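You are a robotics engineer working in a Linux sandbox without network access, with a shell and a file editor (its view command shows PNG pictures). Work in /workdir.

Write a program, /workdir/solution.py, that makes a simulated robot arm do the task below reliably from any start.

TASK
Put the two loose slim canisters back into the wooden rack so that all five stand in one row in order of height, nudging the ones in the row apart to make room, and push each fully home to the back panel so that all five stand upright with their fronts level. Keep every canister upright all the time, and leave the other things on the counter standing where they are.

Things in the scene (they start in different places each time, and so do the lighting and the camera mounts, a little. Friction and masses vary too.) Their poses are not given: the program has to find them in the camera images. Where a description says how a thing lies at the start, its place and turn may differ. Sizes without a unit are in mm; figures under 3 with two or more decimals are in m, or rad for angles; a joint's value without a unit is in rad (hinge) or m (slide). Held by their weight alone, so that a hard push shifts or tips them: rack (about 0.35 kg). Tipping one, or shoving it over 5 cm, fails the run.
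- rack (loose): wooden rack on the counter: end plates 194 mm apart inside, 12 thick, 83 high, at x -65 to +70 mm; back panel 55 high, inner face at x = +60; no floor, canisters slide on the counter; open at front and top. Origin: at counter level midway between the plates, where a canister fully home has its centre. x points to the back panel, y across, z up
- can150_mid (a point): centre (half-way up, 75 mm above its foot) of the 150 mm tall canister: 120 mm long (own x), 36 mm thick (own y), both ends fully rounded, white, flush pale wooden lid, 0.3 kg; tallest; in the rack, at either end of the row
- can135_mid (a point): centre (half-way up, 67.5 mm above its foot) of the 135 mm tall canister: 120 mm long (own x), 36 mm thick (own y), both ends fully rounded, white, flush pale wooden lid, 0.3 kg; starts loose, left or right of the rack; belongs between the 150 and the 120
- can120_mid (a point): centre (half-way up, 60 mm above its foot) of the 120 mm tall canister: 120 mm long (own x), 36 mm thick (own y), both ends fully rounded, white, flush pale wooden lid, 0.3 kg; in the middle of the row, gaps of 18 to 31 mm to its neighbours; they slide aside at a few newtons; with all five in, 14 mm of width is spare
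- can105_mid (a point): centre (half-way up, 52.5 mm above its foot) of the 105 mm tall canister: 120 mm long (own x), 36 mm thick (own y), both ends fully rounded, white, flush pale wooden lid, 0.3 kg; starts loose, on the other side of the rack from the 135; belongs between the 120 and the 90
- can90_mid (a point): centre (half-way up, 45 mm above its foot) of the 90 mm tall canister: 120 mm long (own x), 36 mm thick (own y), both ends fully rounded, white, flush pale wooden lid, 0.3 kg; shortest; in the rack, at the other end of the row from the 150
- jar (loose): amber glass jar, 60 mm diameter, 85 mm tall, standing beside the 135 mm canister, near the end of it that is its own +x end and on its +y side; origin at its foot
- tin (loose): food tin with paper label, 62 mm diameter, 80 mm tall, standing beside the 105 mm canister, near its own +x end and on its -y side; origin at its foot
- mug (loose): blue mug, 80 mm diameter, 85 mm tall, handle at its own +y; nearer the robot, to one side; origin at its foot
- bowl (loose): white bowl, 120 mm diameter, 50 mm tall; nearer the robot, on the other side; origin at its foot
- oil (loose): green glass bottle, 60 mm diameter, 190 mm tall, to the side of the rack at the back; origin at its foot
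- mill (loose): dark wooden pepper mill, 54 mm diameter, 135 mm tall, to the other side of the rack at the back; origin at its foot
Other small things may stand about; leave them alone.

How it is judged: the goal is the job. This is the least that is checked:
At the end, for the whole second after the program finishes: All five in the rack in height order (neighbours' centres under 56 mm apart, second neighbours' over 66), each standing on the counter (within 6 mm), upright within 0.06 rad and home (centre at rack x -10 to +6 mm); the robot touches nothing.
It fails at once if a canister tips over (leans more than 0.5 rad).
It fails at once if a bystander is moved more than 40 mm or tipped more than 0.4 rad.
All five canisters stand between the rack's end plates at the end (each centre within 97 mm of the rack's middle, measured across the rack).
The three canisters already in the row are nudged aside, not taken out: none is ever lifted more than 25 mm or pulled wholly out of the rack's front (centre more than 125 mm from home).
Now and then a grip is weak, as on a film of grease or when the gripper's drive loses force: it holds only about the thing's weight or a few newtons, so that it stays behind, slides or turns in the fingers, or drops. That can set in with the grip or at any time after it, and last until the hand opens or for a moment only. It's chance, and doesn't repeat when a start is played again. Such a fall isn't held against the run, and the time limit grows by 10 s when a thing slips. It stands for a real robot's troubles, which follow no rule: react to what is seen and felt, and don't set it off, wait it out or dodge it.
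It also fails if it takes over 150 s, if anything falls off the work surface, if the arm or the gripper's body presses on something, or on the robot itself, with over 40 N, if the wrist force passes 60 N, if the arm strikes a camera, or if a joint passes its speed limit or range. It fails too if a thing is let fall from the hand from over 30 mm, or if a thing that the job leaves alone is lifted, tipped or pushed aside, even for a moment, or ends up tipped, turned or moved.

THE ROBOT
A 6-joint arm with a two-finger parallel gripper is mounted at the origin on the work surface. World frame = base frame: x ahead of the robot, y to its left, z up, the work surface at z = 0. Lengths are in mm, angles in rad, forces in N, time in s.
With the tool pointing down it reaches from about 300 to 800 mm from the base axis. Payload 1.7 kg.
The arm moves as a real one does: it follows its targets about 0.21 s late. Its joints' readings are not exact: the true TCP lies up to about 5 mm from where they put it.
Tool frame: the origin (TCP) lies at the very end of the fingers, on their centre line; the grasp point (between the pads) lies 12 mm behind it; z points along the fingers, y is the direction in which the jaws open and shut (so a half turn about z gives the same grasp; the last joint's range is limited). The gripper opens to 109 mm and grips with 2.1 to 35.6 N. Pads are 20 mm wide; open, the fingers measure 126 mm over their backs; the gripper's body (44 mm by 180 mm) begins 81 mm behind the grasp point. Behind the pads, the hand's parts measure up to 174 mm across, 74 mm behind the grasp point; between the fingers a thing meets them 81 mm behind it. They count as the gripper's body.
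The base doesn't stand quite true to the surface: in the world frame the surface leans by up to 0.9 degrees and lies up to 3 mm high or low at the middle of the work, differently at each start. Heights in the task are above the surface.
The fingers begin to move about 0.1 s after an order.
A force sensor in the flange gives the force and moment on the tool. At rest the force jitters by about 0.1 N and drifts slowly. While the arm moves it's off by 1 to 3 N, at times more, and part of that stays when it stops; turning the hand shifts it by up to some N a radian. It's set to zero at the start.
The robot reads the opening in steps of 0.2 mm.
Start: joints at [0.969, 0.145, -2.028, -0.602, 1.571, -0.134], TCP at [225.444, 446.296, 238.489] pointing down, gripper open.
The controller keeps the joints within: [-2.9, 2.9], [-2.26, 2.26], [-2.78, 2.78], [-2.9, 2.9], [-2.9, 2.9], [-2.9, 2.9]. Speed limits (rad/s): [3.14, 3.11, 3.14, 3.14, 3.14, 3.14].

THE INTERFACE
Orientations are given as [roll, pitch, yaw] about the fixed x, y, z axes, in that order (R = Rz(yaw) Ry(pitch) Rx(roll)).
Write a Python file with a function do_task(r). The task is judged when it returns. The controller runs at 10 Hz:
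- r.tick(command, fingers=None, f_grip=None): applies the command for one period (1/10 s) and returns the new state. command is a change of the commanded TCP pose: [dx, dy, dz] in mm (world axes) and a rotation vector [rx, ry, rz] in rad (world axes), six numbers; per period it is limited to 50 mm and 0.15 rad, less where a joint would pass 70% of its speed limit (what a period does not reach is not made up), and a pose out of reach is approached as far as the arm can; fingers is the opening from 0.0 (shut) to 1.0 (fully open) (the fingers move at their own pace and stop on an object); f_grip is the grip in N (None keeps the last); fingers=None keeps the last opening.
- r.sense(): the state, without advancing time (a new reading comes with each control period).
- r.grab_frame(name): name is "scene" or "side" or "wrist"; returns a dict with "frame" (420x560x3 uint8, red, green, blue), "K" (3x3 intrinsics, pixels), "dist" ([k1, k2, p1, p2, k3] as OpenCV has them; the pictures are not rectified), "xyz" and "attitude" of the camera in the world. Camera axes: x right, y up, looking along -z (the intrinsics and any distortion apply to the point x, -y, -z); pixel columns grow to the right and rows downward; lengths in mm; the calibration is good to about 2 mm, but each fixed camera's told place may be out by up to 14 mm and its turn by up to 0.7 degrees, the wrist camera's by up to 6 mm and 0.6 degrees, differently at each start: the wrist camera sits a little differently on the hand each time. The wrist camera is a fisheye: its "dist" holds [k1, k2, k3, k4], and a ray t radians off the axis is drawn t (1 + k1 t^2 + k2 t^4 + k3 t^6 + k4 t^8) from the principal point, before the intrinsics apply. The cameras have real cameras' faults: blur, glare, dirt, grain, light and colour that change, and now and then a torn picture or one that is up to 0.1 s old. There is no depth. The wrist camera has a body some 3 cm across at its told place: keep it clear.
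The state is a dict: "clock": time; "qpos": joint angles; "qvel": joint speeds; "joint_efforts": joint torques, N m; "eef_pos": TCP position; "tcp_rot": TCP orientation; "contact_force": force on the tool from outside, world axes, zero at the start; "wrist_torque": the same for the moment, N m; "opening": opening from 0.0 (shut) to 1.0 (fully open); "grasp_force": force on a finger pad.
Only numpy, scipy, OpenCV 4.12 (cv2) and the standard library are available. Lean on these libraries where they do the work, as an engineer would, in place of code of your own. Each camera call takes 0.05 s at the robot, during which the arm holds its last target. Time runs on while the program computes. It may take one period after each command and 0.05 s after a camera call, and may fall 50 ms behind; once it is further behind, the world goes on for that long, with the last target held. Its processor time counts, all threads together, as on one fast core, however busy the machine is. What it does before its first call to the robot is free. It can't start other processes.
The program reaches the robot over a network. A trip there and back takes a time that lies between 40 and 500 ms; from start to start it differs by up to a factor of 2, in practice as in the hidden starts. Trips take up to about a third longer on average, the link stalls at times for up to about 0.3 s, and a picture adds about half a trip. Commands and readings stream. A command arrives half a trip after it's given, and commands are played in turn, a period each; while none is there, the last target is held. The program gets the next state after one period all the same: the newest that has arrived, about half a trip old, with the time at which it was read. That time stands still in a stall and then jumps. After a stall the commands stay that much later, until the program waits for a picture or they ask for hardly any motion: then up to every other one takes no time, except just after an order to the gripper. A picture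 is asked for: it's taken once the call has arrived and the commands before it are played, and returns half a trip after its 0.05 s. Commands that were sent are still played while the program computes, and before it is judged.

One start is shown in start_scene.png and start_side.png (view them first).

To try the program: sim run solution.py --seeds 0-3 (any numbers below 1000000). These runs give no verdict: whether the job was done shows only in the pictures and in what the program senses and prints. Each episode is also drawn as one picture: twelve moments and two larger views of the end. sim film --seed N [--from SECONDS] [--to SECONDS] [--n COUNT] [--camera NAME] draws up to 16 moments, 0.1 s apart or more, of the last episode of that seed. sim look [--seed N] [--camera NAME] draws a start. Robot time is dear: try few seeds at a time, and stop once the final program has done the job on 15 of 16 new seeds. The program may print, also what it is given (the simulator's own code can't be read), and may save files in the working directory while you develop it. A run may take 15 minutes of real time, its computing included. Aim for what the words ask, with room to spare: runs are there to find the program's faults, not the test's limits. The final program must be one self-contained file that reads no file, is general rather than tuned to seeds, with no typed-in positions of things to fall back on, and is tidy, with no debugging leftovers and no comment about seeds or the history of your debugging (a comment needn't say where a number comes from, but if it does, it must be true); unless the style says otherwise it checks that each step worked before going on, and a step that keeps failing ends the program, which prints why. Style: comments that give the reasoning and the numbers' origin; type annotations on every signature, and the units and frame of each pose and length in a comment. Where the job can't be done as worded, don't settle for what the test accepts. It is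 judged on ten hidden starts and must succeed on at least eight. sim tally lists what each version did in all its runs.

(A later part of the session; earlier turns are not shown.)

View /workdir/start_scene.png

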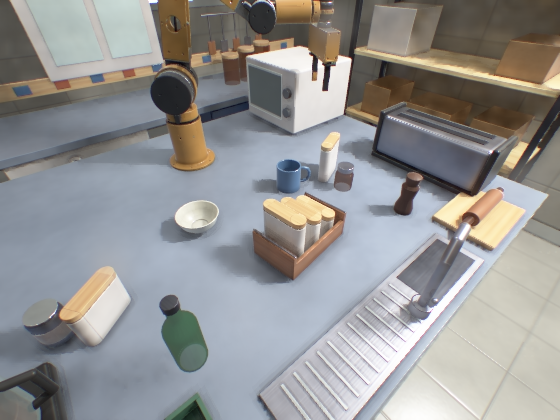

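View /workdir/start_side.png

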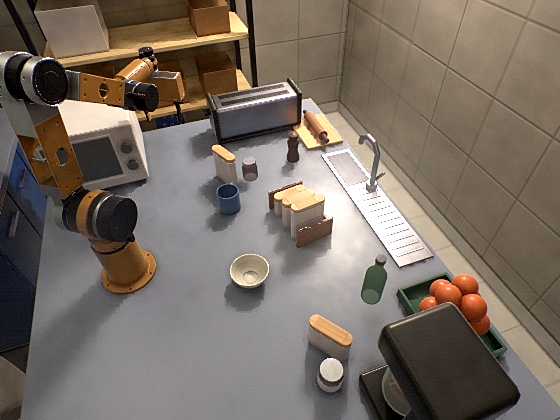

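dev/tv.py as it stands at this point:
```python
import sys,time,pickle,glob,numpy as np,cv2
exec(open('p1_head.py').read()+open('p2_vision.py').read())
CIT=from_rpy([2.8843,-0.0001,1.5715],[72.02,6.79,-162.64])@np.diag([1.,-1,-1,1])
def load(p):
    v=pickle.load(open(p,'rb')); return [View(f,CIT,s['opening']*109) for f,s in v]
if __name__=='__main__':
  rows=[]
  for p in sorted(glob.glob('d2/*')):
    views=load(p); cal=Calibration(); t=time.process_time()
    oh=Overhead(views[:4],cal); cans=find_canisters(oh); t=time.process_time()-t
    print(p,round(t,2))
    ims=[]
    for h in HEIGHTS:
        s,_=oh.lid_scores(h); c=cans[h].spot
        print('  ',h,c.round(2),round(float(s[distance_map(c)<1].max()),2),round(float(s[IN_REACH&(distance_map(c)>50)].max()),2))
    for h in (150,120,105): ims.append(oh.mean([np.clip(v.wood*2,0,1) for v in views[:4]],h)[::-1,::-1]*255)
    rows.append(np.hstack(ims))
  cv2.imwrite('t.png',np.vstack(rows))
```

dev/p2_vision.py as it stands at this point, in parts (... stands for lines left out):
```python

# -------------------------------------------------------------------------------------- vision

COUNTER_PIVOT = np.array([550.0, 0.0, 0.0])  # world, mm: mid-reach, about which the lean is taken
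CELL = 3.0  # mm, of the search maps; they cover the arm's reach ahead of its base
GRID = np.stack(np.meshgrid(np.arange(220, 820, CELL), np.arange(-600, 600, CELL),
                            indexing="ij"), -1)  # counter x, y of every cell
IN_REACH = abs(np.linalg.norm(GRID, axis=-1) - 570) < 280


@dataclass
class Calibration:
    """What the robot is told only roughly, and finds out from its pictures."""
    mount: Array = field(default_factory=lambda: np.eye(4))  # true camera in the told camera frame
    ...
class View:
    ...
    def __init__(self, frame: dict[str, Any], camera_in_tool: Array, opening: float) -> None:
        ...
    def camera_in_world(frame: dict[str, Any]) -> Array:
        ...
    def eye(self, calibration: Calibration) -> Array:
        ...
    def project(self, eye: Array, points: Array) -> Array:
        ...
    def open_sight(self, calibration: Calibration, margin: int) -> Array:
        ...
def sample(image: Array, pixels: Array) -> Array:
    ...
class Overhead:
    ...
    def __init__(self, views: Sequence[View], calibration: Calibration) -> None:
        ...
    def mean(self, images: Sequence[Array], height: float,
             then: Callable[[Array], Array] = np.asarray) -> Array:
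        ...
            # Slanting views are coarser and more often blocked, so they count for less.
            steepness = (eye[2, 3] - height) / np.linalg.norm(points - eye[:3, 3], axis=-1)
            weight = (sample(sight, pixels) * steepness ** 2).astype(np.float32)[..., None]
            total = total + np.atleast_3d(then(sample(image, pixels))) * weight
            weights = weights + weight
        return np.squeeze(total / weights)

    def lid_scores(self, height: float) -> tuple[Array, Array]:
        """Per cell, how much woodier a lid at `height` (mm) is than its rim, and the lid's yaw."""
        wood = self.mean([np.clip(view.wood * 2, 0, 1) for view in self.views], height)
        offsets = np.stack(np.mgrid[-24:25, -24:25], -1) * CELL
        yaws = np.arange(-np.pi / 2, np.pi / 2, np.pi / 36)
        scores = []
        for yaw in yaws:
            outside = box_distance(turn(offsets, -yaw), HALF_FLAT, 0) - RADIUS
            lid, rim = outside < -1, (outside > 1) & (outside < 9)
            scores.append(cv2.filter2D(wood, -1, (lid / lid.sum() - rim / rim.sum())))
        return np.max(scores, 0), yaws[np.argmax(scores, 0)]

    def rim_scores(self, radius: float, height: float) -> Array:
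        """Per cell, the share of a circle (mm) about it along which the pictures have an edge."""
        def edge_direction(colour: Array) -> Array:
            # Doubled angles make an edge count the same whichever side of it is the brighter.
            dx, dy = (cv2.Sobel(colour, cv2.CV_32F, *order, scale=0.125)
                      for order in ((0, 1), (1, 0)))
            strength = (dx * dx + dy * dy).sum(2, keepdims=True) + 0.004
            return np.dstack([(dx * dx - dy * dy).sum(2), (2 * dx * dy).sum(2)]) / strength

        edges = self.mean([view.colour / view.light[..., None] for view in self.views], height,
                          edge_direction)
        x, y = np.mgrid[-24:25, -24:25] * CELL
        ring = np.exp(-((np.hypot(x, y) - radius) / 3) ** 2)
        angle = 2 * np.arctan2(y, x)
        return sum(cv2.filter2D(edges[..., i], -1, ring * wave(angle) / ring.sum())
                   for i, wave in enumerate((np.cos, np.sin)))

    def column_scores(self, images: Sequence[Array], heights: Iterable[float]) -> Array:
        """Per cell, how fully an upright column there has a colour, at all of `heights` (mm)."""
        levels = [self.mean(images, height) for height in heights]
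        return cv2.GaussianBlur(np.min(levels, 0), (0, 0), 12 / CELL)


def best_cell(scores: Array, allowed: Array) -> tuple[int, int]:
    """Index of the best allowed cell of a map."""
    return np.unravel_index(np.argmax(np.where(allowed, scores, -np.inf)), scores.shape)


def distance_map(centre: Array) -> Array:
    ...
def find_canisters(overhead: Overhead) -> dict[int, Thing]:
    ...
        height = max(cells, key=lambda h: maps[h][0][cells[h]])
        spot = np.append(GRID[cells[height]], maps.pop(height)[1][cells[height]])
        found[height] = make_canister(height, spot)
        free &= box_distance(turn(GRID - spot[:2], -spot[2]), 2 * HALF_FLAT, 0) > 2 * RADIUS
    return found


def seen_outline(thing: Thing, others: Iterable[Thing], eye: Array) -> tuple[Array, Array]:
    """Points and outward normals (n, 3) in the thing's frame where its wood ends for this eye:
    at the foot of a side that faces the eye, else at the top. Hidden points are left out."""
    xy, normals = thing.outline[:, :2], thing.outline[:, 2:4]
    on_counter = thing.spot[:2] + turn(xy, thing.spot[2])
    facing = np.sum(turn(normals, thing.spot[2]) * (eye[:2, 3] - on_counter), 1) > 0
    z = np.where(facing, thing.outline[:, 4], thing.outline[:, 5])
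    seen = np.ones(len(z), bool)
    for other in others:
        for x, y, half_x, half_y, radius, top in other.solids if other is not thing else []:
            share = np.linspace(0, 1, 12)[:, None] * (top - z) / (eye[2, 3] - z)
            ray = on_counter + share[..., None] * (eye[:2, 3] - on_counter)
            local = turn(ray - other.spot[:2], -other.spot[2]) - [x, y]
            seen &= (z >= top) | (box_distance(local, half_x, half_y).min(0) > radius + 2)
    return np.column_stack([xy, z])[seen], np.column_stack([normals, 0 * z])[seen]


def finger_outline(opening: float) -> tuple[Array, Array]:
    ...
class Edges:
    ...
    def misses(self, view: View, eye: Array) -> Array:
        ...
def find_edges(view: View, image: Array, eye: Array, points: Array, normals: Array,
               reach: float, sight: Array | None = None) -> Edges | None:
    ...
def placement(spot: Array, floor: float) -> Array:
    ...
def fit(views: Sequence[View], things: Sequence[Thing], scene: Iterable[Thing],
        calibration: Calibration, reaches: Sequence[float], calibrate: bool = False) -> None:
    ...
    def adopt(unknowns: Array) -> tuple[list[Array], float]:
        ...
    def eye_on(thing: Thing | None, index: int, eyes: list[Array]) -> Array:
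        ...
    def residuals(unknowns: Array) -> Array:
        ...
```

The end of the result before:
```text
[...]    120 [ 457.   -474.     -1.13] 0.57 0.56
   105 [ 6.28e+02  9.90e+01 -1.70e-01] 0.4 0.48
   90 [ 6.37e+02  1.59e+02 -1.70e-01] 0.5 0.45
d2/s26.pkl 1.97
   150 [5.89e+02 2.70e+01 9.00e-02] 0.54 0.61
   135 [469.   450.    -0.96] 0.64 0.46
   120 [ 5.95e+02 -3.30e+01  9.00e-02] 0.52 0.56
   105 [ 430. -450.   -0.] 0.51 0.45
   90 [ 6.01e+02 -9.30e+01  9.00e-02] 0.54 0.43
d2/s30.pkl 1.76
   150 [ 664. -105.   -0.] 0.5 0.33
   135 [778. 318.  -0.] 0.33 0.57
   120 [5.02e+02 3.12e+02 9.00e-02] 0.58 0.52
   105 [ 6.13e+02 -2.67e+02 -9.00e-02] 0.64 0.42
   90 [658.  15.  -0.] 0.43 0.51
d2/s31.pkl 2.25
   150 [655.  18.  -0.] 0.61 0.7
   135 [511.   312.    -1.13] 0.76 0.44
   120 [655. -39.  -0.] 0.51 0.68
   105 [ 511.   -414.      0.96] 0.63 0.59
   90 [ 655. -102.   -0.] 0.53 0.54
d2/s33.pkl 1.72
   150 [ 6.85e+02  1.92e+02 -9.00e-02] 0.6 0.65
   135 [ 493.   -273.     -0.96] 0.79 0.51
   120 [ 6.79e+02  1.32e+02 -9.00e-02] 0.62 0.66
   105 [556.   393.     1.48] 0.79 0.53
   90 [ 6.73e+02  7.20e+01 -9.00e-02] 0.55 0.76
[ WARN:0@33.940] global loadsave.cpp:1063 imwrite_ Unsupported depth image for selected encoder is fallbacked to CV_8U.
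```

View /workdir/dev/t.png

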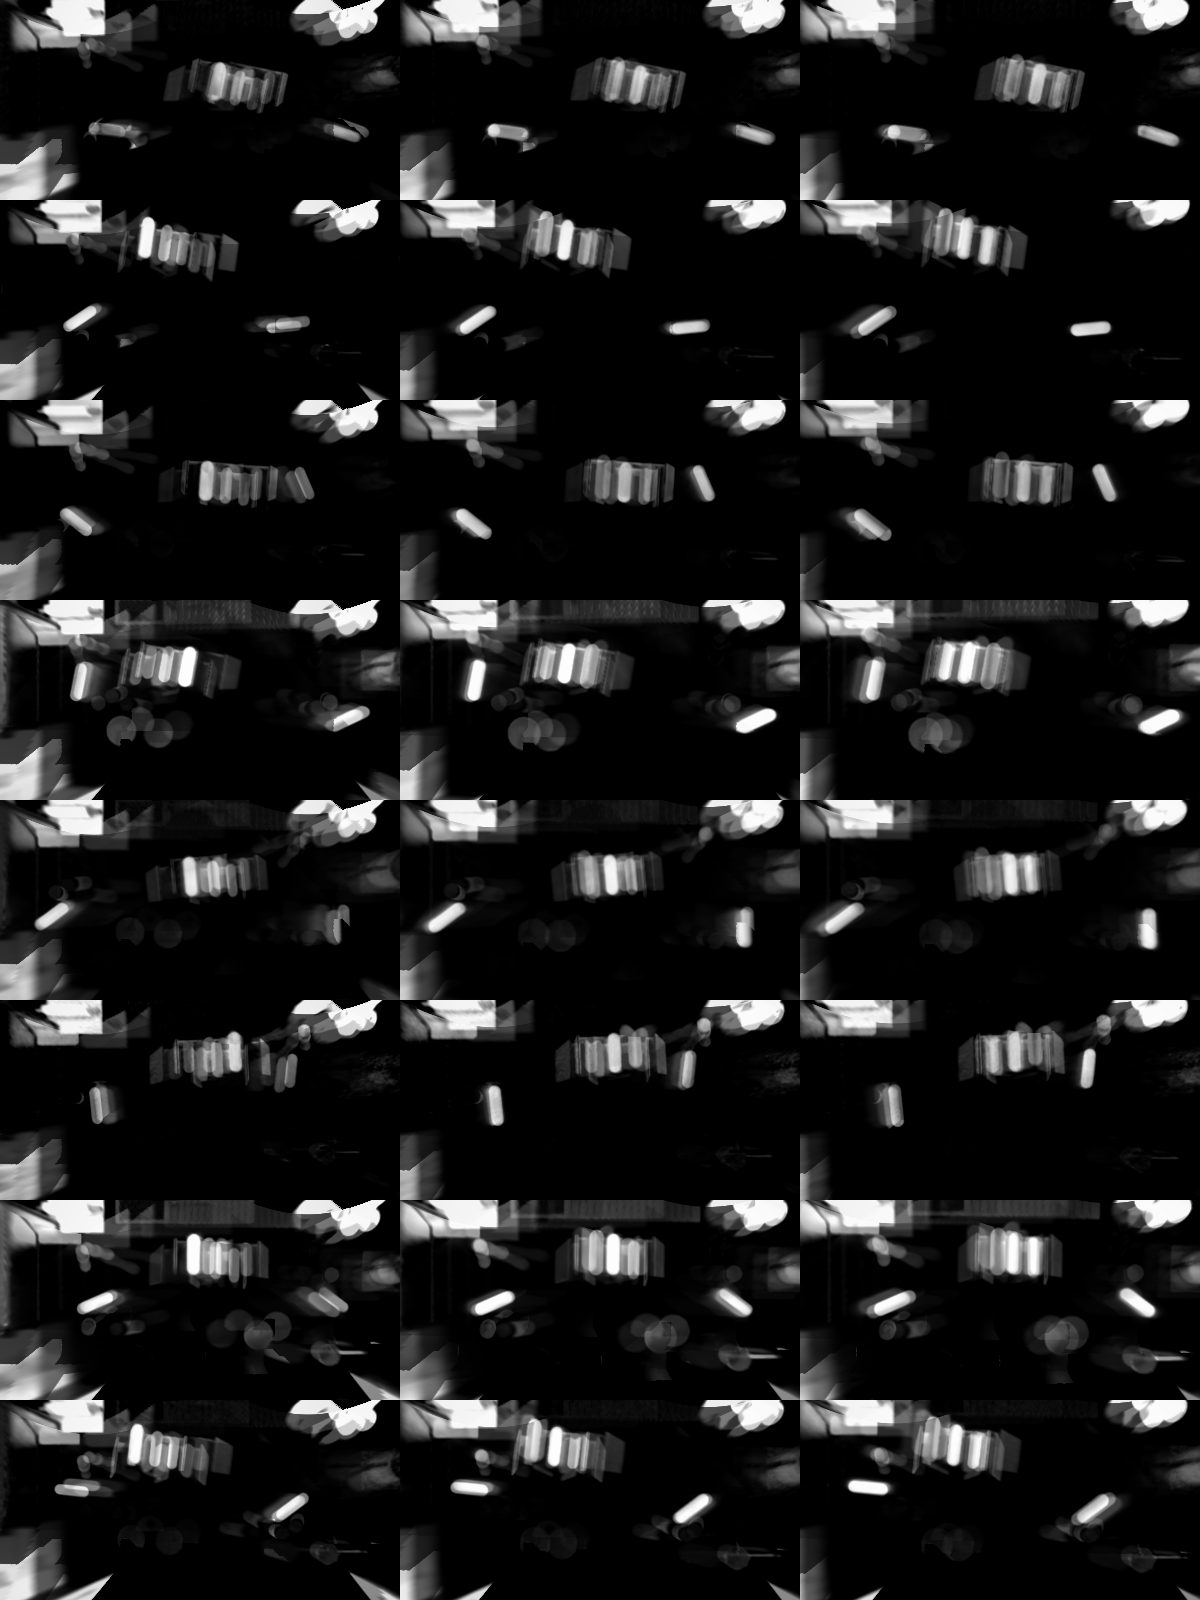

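```bash
cd /workdir/dev; python3 - <<'E'
s=open('p2_vision.py').read()
a=s.index('    def lid_scores'); b=s.index('    def rim_scores')
s=s[:a]+'''    def lid_scores(self, height: float, yaws: Array, rim_weight: float) -> Array:
        """Per yaw and cell, how much woodier a lid at `height` (mm) is than the rim about it.
        A rim weight of 2 scores the straight edge of any larger wooden thing as zero."""
        wood = self.mean([np.clip(view.wood * 2, 0, 1) for view in self.views], height)
        scores = []
        for yaw in yaws:
            outside = box_distance(turn(KERNEL_OFFSETS, -yaw), HALF_FLAT, 0) - RADIUS
            lid, rim = outside < -1, (outside > 2) & (outside < 10)
            scores.append(cv2.filter2D(wood, -1, lid / lid.sum() - rim_weight * rim / rim.sum()))
        return np.array(scores)

'''+s[b:]
s=s.replace('''        x, y = np.mgrid[-24:25, -24:25] * CELL
''','''        x, y = KERNEL_OFFSETS[..., 0], KERNEL_OFFSETS[..., 1]
''')
s=s.replace('''IN_REACH = abs''','''KERNEL_OFFSETS = np.stack(np.mgrid[-24:25, -24:25], -1) * CELL  # covers a lid or the bowl
ANY_YAW = np.arange(-np.pi / 2, np.pi / 2, np.pi / 24)  # half a step moves a lid's end 4 mm
IN_REACH = abs''')
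a=s.index('def best_cell'); b=s.index('def seen_outline')
s=s[:a]+'''def best_cell(scores: Array, allowed: Array) -> tuple[int, ...]:
    """Index of the best allowed cell of a map, or of a stack of maps."""
    return np.unravel_index(np.argmax(np.where(allowed, scores, -np.inf)), scores.shape)


def best_spot(scores: Array, yaws: Array, allowed: Array) -> tuple[float, Array]:
    """The best score in a stack of maps, one for each yaw, and the spot that has it."""
    index = best_cell(scores, allowed)
    return scores[index], np.append(GRID[index[1:]], yaws[index[0]])


def distance_map(centre: Array) -> Array:
    """Every cell's distance (mm) from a point of the counter."""
    return np.linalg.norm(GRID - centre[:2], axis=-1)


def find_row(overhead: Overhead) -> dict[int, Thing]:
    """The three canisters in the rack, to a few mm: three parallel lids of falling height."""
    yaws = np.arange(-0.8, 0.81, 0.1)  # the rack's open front faces the robot, roughly
    pitch = 2 * RADIUS + (18 + 31) / 2  # between centres, give or take 7 mm
    maps = {height: overhead.lid_scores(height, yaws, 1.0) for height in IN_ROW}

    def abreast(height: int, across: float) -> Array:
        """Per yaw and cell, the best score for a lid about `across` mm to the cell's left."""
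        return np.array([cv2.warpAffine(
            cv2.dilate(scores, np.ones((5, 5), np.uint8)),
            np.array([[1, 0, -across * np.cos(yaw) / CELL], [0, 1, across * np.sin(yaw) / CELL]]),
            scores.shape[::-1]) for scores, yaw in zip(maps[height], yaws)])

    rows = {across: best_spot(maps[120] + abreast(150, across) + abreast(90, -across), yaws,
                              IN_REACH) for across in (pitch, -pitch)}
    across = max(rows, key=lambda key: rows[key][0])
    middle = rows[across][1]
    return {height: make_canister(height, best_spot(
        maps[height], yaws, distance_map(spot_in(middle, 0, across * place)) < 12)[1])
        for height, place in zip(IN_ROW, (1, 0, -1))}


def find_rack(views: Sequence[View], row: dict[int, Thing], calibration: Calibration) -> Thing:
    """The rack about a row that has been fitted: where its outline has the most wood inside."""
    middle = np.mean([canister.spot for canister in row.values()], 0)

    def contrast(rack: Thing) -> float:
        total = 0.0
        for view in views:
            eye = view.eye(calibration)
            points, normals = seen_outline(rack, row.values(), eye)
            eye = np.linalg.inv(placement(rack.spot, rack.floor)) @ eye
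            if len(points):
                inner, outer = sample(view.wood, view.project(
                    eye, np.array([points - 3 * normals, points + 3 * normals])))
                total += np.clip(inner - outer, -0.2, 0.2).sum()
        return total

    # The row leaves at most 50 mm free at one end, so the rack's middle is within 25 of its own.
    rack = max((make_rack(spot_in(middle, 0, y)) for y in range(-27, 28, 3)), key=contrast)
    return max((make_rack(spot_in(rack.spot, x)) for x in range(-6, 25, 3)), key=contrast)


def find_loose(overhead: Overhead, rack: Thing) -> dict[int, Thing]:
    """The two loose canisters, to a few mm: one on either side of the rack."""
    maps = {height: overhead.lid_scores(height, ANY_YAW, 2.0) for height in LOOSE}
    in_rack = turn(GRID - rack.spot[:2], -rack.spot[2])
    clear = IN_REACH & (box_distance(in_rack, 70, 109) > RADIUS)
    choices = [{height: best_spot(maps[height], ANY_YAW,
                                  clear & (side * (GRID[..., 1] - rack.spot[1]) > 0))
                for height, side in zip(LOOSE, sides)} for sides in ((1, -1), (-1, 1))]
    choice = max(choices, key=lambda found: sum(score for score, _ in found.values()))
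    return {height: make_canister(height, spot) for height, (_, spot) in choice.items()}


def find_bystanders(overhead: Overhead, canisters: dict[int, Thing], rack: Thing) -> Array:
    """The things to keep clear of, as upright discs: rows of counter x, y, radius, top (mm)."""
    views = overhead.views
    room = box_distance(turn(GRID - rack.spot[:2], -rack.spot[2]), 70, 109)
    for canister in canisters.values():
        room = np.minimum(room, box_distance(turn(GRID - canister.spot[:2], -canister.spot[2]),
                                             HALF_FLAT, 0) - RADIUS)
    discs = []

    def take(name: str, scores: Array, least: float, radius: float, top: float,
             allowed: Array | bool = True) -> Array:
        nonlocal room
        cell = best_cell(scores, allowed & (room > radius - 8))
        DEBUG.append((name, round(float(scores[cell]), 2), round(float(scores[allowed & (room > radius - 8) & (distance_map(GRID[cell]) > 40)].max()), 2)))
        if scores[cell] < least:
            raise StepFailed(f"cannot find the {name}, so no way round it is safe")
        room = np.minimum(room, distance_map(GRID[cell]) - radius)
        discs.append((*GRID[cell], radius, top))
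        return GRID[cell]

    near = GRID[..., 0] < rack.spot[0]
    take("bowl", overhead.rim_scores(60, 50), 0.0, 60, 50, near)
    mug = take("mug", overhead.rim_scores(39, 85), 0.0, 40, 85, near)
    take("jar", overhead.rim_scores(28, 85), 0.0, 31, 85, distance_map(canisters[135].spot) < 125)
    take("tin", overhead.rim_scores(30, 80), 0.0, 31, 80, distance_map(canisters[105].spot) < 125)
    shares = [view.colour / (view.colour.sum(2, keepdims=True) + 20) for view in views]
    green = [np.clip((s[..., 1] - (s[..., 0] + s[..., 2]) / 2) * 12, 0, 1) for s in shares]
    oil = take("oil bottle", overhead.column_scores(green, (20, 70, 120)), 0.0, 30, 150)
    discs.append((*oil, 20, 190))  # its neck
    brown = [np.clip((s[..., 0] - s[..., 2]) * 12 + 0.3, 0, 1) * np.clip((1.1 + view.darkness) * 3, 0, 1)
             for s, view in zip(shares, views)]
    take("pepper mill", overhead.column_scores(brown, (20, 70, 120)), 0.0, 27, 135, IN_REACH & (GRID[..., 1] * oil[1] < 0))
    blue = overhead.mean([s[..., 2] - s[..., 0] for s in shares], 55)
    handle = best_cell(cv2.GaussianBlur(blue, (0, 0), 2), abs(distance_map(mug) - 62) < CELL)
    discs.append((*GRID[handle], 18, 85))
    return np.array(discs)


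'''+s[b:]
open('p2_vision.py','w').write(s)
E
cat > tv.py <<'E'
import sys,time,pickle,glob,numpy as np,cv2
np.set_printoptions(suppress=True,linewidth=160)
DEBUG=[]
exec(open('p1_head.py').read()+open('p2_vision.py').read())
CIT=from_rpy([2.8843,-0.0001,1.5715],[72.02,6.79,-162.64])@np.diag([1.,-1,-1,1])
def load(p):
    v=pickle.load(open(p,'rb')); return [View(f,CIT,s['opening']*109) for f,s in v]
def draw(v,cal,things,discs,k=2):
    im=np.clip(v.colour*(130/np.median(v.grey[50:280,100:460])),0,255).astype(np.uint8); im=cv2.resize(im,None,fx=k,fy=k,interpolation=cv2.INTER_CUBIC)
    eye=v.eye(cal)
    def dots(px,c):
        for p in px: cv2.circle(im,tuple(np.round(((p+.5)*k-.5)*8).astype(int).tolist()),6,c,-1,cv2.LINE_AA,3)
    for t in things:
        P,n=seen_outline(t,things,eye)
        if len(P): dots(v.project(eye,apply(placement(t.spot,t.floor),P)),(255,0,0))
    dots(v.project(v.camera_in_tool@cal.mount,finger_outline(v.opening)[0]),(0,255,0))
    a=np.linspace(0,6.28,30)
    for x,y,r,h in discs: dots(v.project(eye,np.c_[x+r*np.cos(a),y+r*np.sin(a),h+0*a]),(255,255,0))
    return im[:int(320*k)]
def survey(views):
    cal=Calibration(); T=[time.process_time()]
    oh=Overhead(views,cal); cans=find_row(oh); T.append(time.process_time())
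    fit(views,list(cans.values()),list(cans.values()),cal,(9,4),True); T.append(time.process_time())
    rack=find_rack(views,cans,cal); T.append(time.process_time())
    cans|=find_loose(Overhead(views,cal),rack); T.append(time.process_time())
    things=[rack,*cans.values()]
    fit(views,things,things,cal,(6,3,2),True); T.append(time.process_time())
    discs=find_bystanders(Overhead(views,cal),cans,rack); T.append(time.process_time())
    print(np.diff(T).round(2))
    return cal,rack,cans,discs
if __name__=='__main__':
  rows=[]
  for p in sorted(glob.glob('d2/*')):
    views=load(p); print(p); DEBUG.clear()
    cal,rack,cans,discs=survey(views[:4]); things=[rack,*cans.values()]
    print(' mount',cv2.Rodrigues(cal.mount[:3,:3])[0].ravel().round(4),cal.mount[:3,3].round(1),'lean',cv2.Rodrigues(cal.counter[:3,:3])[0].ravel().round(4),apply(cal.counter,COUNTER_PIVOT)[2].round(1))
    print(' rack',rack.spot.round(2),[round(t.support,2) for t in things],*[relative(cans[h].spot,rack.spot).round(2) for h in IN_ROW])
    print(' ',DEBUG); print('  jar/tin',turn(discs[2,:2]-cans[135].spot[:2],-cans[135].spot[2]).round(),turn(discs[3,:2]-cans[105].spot[:2],-cans[105].spot[2]).round(),'handle',discs[-1,:2]-discs[1,:2])
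    rows.append(np.hstack([draw(views[i],cal,things,discs,1.5)[:,60:-60] for i in (0,2)]))
    r0=rack.spot.copy()
    fit(views[4:],things[:4],things,cal,(4,2))
    print(' close',(rack.spot-r0).round(3),round(rack.floor,1),[round(t.support,2) for t in things[:4]],*[relative(cans[h].spot,rack.spot).round(2) for h in IN_ROW])
  cv2.imwrite('t.png',np.vstack(rows[:4])[...,::-1]);cv2.imwrite('t1.png',np.vstack(rows[4:])[...,::-1])
E
python3 tv.py
```

View /workdir/dev/t.png

View /workdir/dev/t1.png

```text
d2/s11.pkl
[0.96 2.14 0.23 0.68 5.82 1.51]
 mount [ 0.0001 -0.0096 -0.004 ] [-0.3 -4.2 -4. ] lean [-0.003   0.0017 -0.    ] -4.2
 rack [ 570.75 -111.23   -0.21] [np.float64(0.87), np.float64(0.82), np.float64(0.78), np.float64(0.6), np.float64(1.0), np.float64(1.0)] [-3.82 63.13 -0.  ] [-0.85  0.79  0.  ] [ -1.81 -61.92   0.01]
  [('bowl', 0.58, 0.28), ('mug', 0.63, 0.31), ('jar', 0.48, 0.13), ('tin', 0.54, 0.14), ('oil bottle', 0.62, 0.46), ('pepper mill', 0.84, 0.26)]
  jar/tin [51. 70.] [ 44. -74.] handle [-39.  45.]
 close [-0.093  0.325  0.003] -6.1 [np.float64(1.0), np.float64(0.63), np.float64(0.85), np.float64(0.52)] [-2.46 61.28 -0.01] [-2.61 -2.48 -0.  ] [ -5.13 -66.88  -0.  ]
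d2/s12.pkl
[0.88 3.01 0.22 0.64 5.75 1.43]
 mount [ 0.0053  0.0025 -0.0037] [0.  1.6 3.4] lean [-0.0014 -0.0142  0.    ] 0.1
 rack [699.31 100.22  -0.14] [np.float64(0.81), np.float64(0.94), np.float64(0.98), np.float64(0.97), np.float64(1.0), np.float64(1.0)] [-2.14 58.79 -0.  ] [-0.84  2.12 -0.  ] [ -3.24 -61.83   0.  ]
  [('bowl', 0.84, 0.28), ('mug', 0.72, 0.42), ('jar', 0.6, 0.27), ('tin', 0.86, 0.2), ('oil bottle', 0.59, 0.44), ('pepper mill', 0.74, 0.19)]
  jar/tin [-56. -76.] [-45.  74.] handle [27. 54.]
 close [-1.324  0.203  0.002] -0.3 [np.float64(0.91), np.float64(1.0), np.float64(1.0), np.float64(0.95)] [-1.16 58.51 -0.  ] [-0.2   2.25 -0.  ] [ -2.54 -61.46  -0.  ]
d2/s16.pkl
[0.86 1.99 0.49 0.42 5.5  1.16]
 mount [ 0.0034 -0.0047 -0.0047] [ 1.6 -3.5  1.6] lean [-0.003   0.0016 -0.    ] 1.1
 rack [577.51 -78.31  -0.06] [np.float64(0.85), np.float64(0.83), np.float64(0.73), np.float64(0.75), np.float64(1.0), np.float64(1.0)] [-1.58 57.77 -0.  ] [-2.74  2.2   0.  ] [ -2.94 -59.18  -0.  ]
  [('bowl', 0.79, 0.24), ('mug', 0.72, 0.41), ('jar', 0.31, 0.12), ('tin', 0.7, 0.2), ('oil bottle', 0.55, 0.36), ('pepper mill', 0.85, 0.3)]
  jar/tin [47. 73.] [-51.  78.] handle [-42.  42.]
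 close [0.057 0.952 0.001] -1.5 [np.float64(0.76), np.float64(0.9), np.float64(0.92), np.float64(0.85)] [-1.84 56.1   0.  ] [-3.78 -0.29 -0.  ] [ -4.41 -61.46   0.  ]
d2/s21.pkl
[0.71 2.36 0.17 0.38 4.05 1.2 ]
 mount [ 0.0063  0.     -0.0014] [-0.4  2.5  1. ] lean [-0.0163  0.0093  0.    ] 5.9
 rack [627.58  95.22  -0.17] [np.float64(0.86), np.float64(0.85), np.float64(0.79), np.float64(0.95), np.float64(0.95), np.float64(1.0)] [ -0.99 -60.82  -0.01] [-1.   1.8 -0. ] [-1.1  63.44  0.  ]
  [('bowl', 0.81, 0.34), ('mug', 0.55, 0.3), ('jar', 0.47, 0.24), ('tin', 0.48, 0.19), ('oil bottle', 0.54, 0.49), ('pepper mill', 0.88, 0.38)]
  jar/tin [-47. -76.] [-45.  73.] handle [  3. -60.]
 close [ 0.209  1.263 -0.003] -8.0 [np.float64(1.0), np.float64(1.0), np.float64(0.98), np.float64(0.93)] [ -1.45 -60.5    0.  ] [-1.73  4.11  0.  ] [-3.03 67.85  0.01]
d2/s26.pkl
[0.58 1.91 0.24 0.54 6.36 1.21]
 mount [ 0.002   0.0042 -0.0068] [ 0.4 -4.6  0. ] lean [-0.0011 -0.0003  0.    ] -3.2
 rack [601.08 -32.99   0.09] [np.float64(0.76), np.float64(0.9), np.float64(0.89), np.float64(0.87), np.float64(0.99), np.float64(1.0)] [-0.91 60.73  0.  ] [-1.54 -1.84  0.  ] [ -0.3  -60.48   0.  ]
  [('bowl', 0.63, 0.23), ('mug', 0.54, 0.24), ('jar', 0.44, 0.2), ('tin', 0.44, 0.18), ('oil bottle', 0.24, 0.17), ('pepper mill', 0.62, 0.38)]
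  jar/tin [47. 72.] [-45.  78.] handle [-18.  57.]
 close [-0.602  0.355  0.001] 2.8 [np.float64(0.92), np.float64(1.0), np.float64(1.0), np.float64(1.0)] [-0.37 59.95 -0.  ] [-0.87 -2.04  0.  ] [ -0.06 -60.33  -0.  ]
d2/s30.pkl
[0.63 2.72 0.22 0.58 5.41 1.4 ]
 mount [-0.006   0.0031 -0.0008] [-0.6 -3.6 -3.7] lean [-0.0022 -0.0096 -0.0001] -1.1
 rack [667.56 -46.47   0.05] [np.float64(0.84), np.float64(0.92), np.float64(0.9), np.float64(0.83), np.float64(1.0), np.float64(1.0)] [ -0.97 -60.49   0.01] [-2.42  0.96 -0.  ] [-1.34 63.33 -0.  ]
  [('bowl', 0.82, 0.26), ('mug', 0.74, 0.42), ('jar', 0.38, 0.12), ('tin', 0.81, 0.15), ('oil bottle', 0.27, 0.26), ('pepper mill', 0.18, 0.13)]
  jar/tin [44. 75.] [ 47. -78.] handle [ 9. 60.]
 close [-1.041  1.434 -0.001] 0.0 [np.float64(0.79), np.float64(0.98), np.float64(0.97), np.float64(0.92)] [ -0.49 -63.07   0.01] [-2.19 -1.27  0.  ] [-1.02 60.9  -0.  ]
d2/s31.pkl
[0.83 2.54 0.24 0.61 6.2  0.93]
 mount [-0.0068 -0.0077 -0.0087] [-3.5  1.6  1.3] lean [ 0.0075 -0.0074  0.    ] 0.0
 rack [652.93 -31.13  -0.01] [np.float64(0.77), np.float64(0.86), np.float64(0.9), np.float64(0.94), np.float64(1.0), np.float64(1.0)] [-1.25 57.7   0.  ] [-0.31 -0.72 -0.  ] [ -1.2  -61.68   0.01]
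  [('bowl', 0.74, 0.27), ('mug', 0.56, 0.32), ('jar', 0.51, 0.23), ('tin', 0.53, 0.14), ('oil bottle', 0.77, 0.6), ('pepper mill', 0.9, 0.38)]
  jar/tin [-57. -74.] [ 57. -70.] handle [ 12. -60.]
 close [-0.241  1.089 -0.001] 2.7 [np.float64(1.0), np.float64(1.0), np.float64(1.0), np.float64(1.0)] [-0.98 57.05  0.  ] [-0.14 -1.41  0.  ] [ -0.56 -62.73   0.  ]
d2/s33.pkl
[0.87 2.64 0.22 0.63 6.46 1.44]
 mount [ 0.0043  0.0057 -0.009 ] [-1.4  6.2 -0.5] lean [-0.0031  0.0041 -0.    ] 0.4
 rack [678.19 133.5   -0.1 ] [np.float64(0.92), np.float64(0.94), np.float64(1.0), np.float64(0.95), np.float64(1.0), np.float64(1.0)] [-2.21 59.83 -0.01] [-3.18  0.56 -0.  ] [ -3.33 -60.24   0.  ]
  [('bowl', 0.72, 0.3), ('mug', 0.65, 0.31), ('jar', 0.45, 0.23), ('tin', 0.65, 0.24), ('oil bottle', 0.76, 0.58), ('pepper mill', 0.75, 0.28)]
  jar/tin [-48. -72.] [-56.  73.] handle [-15. -63.]
 close [-0.452  1.289 -0.003] -1.9 [np.float64(1.0), np.float64(1.0), np.float64(1.0), np.float64(1.0)] [-2.27 58.64  0.  ] [-2.91  0.14  0.01] [ -2.72 -60.89   0.  ]
```

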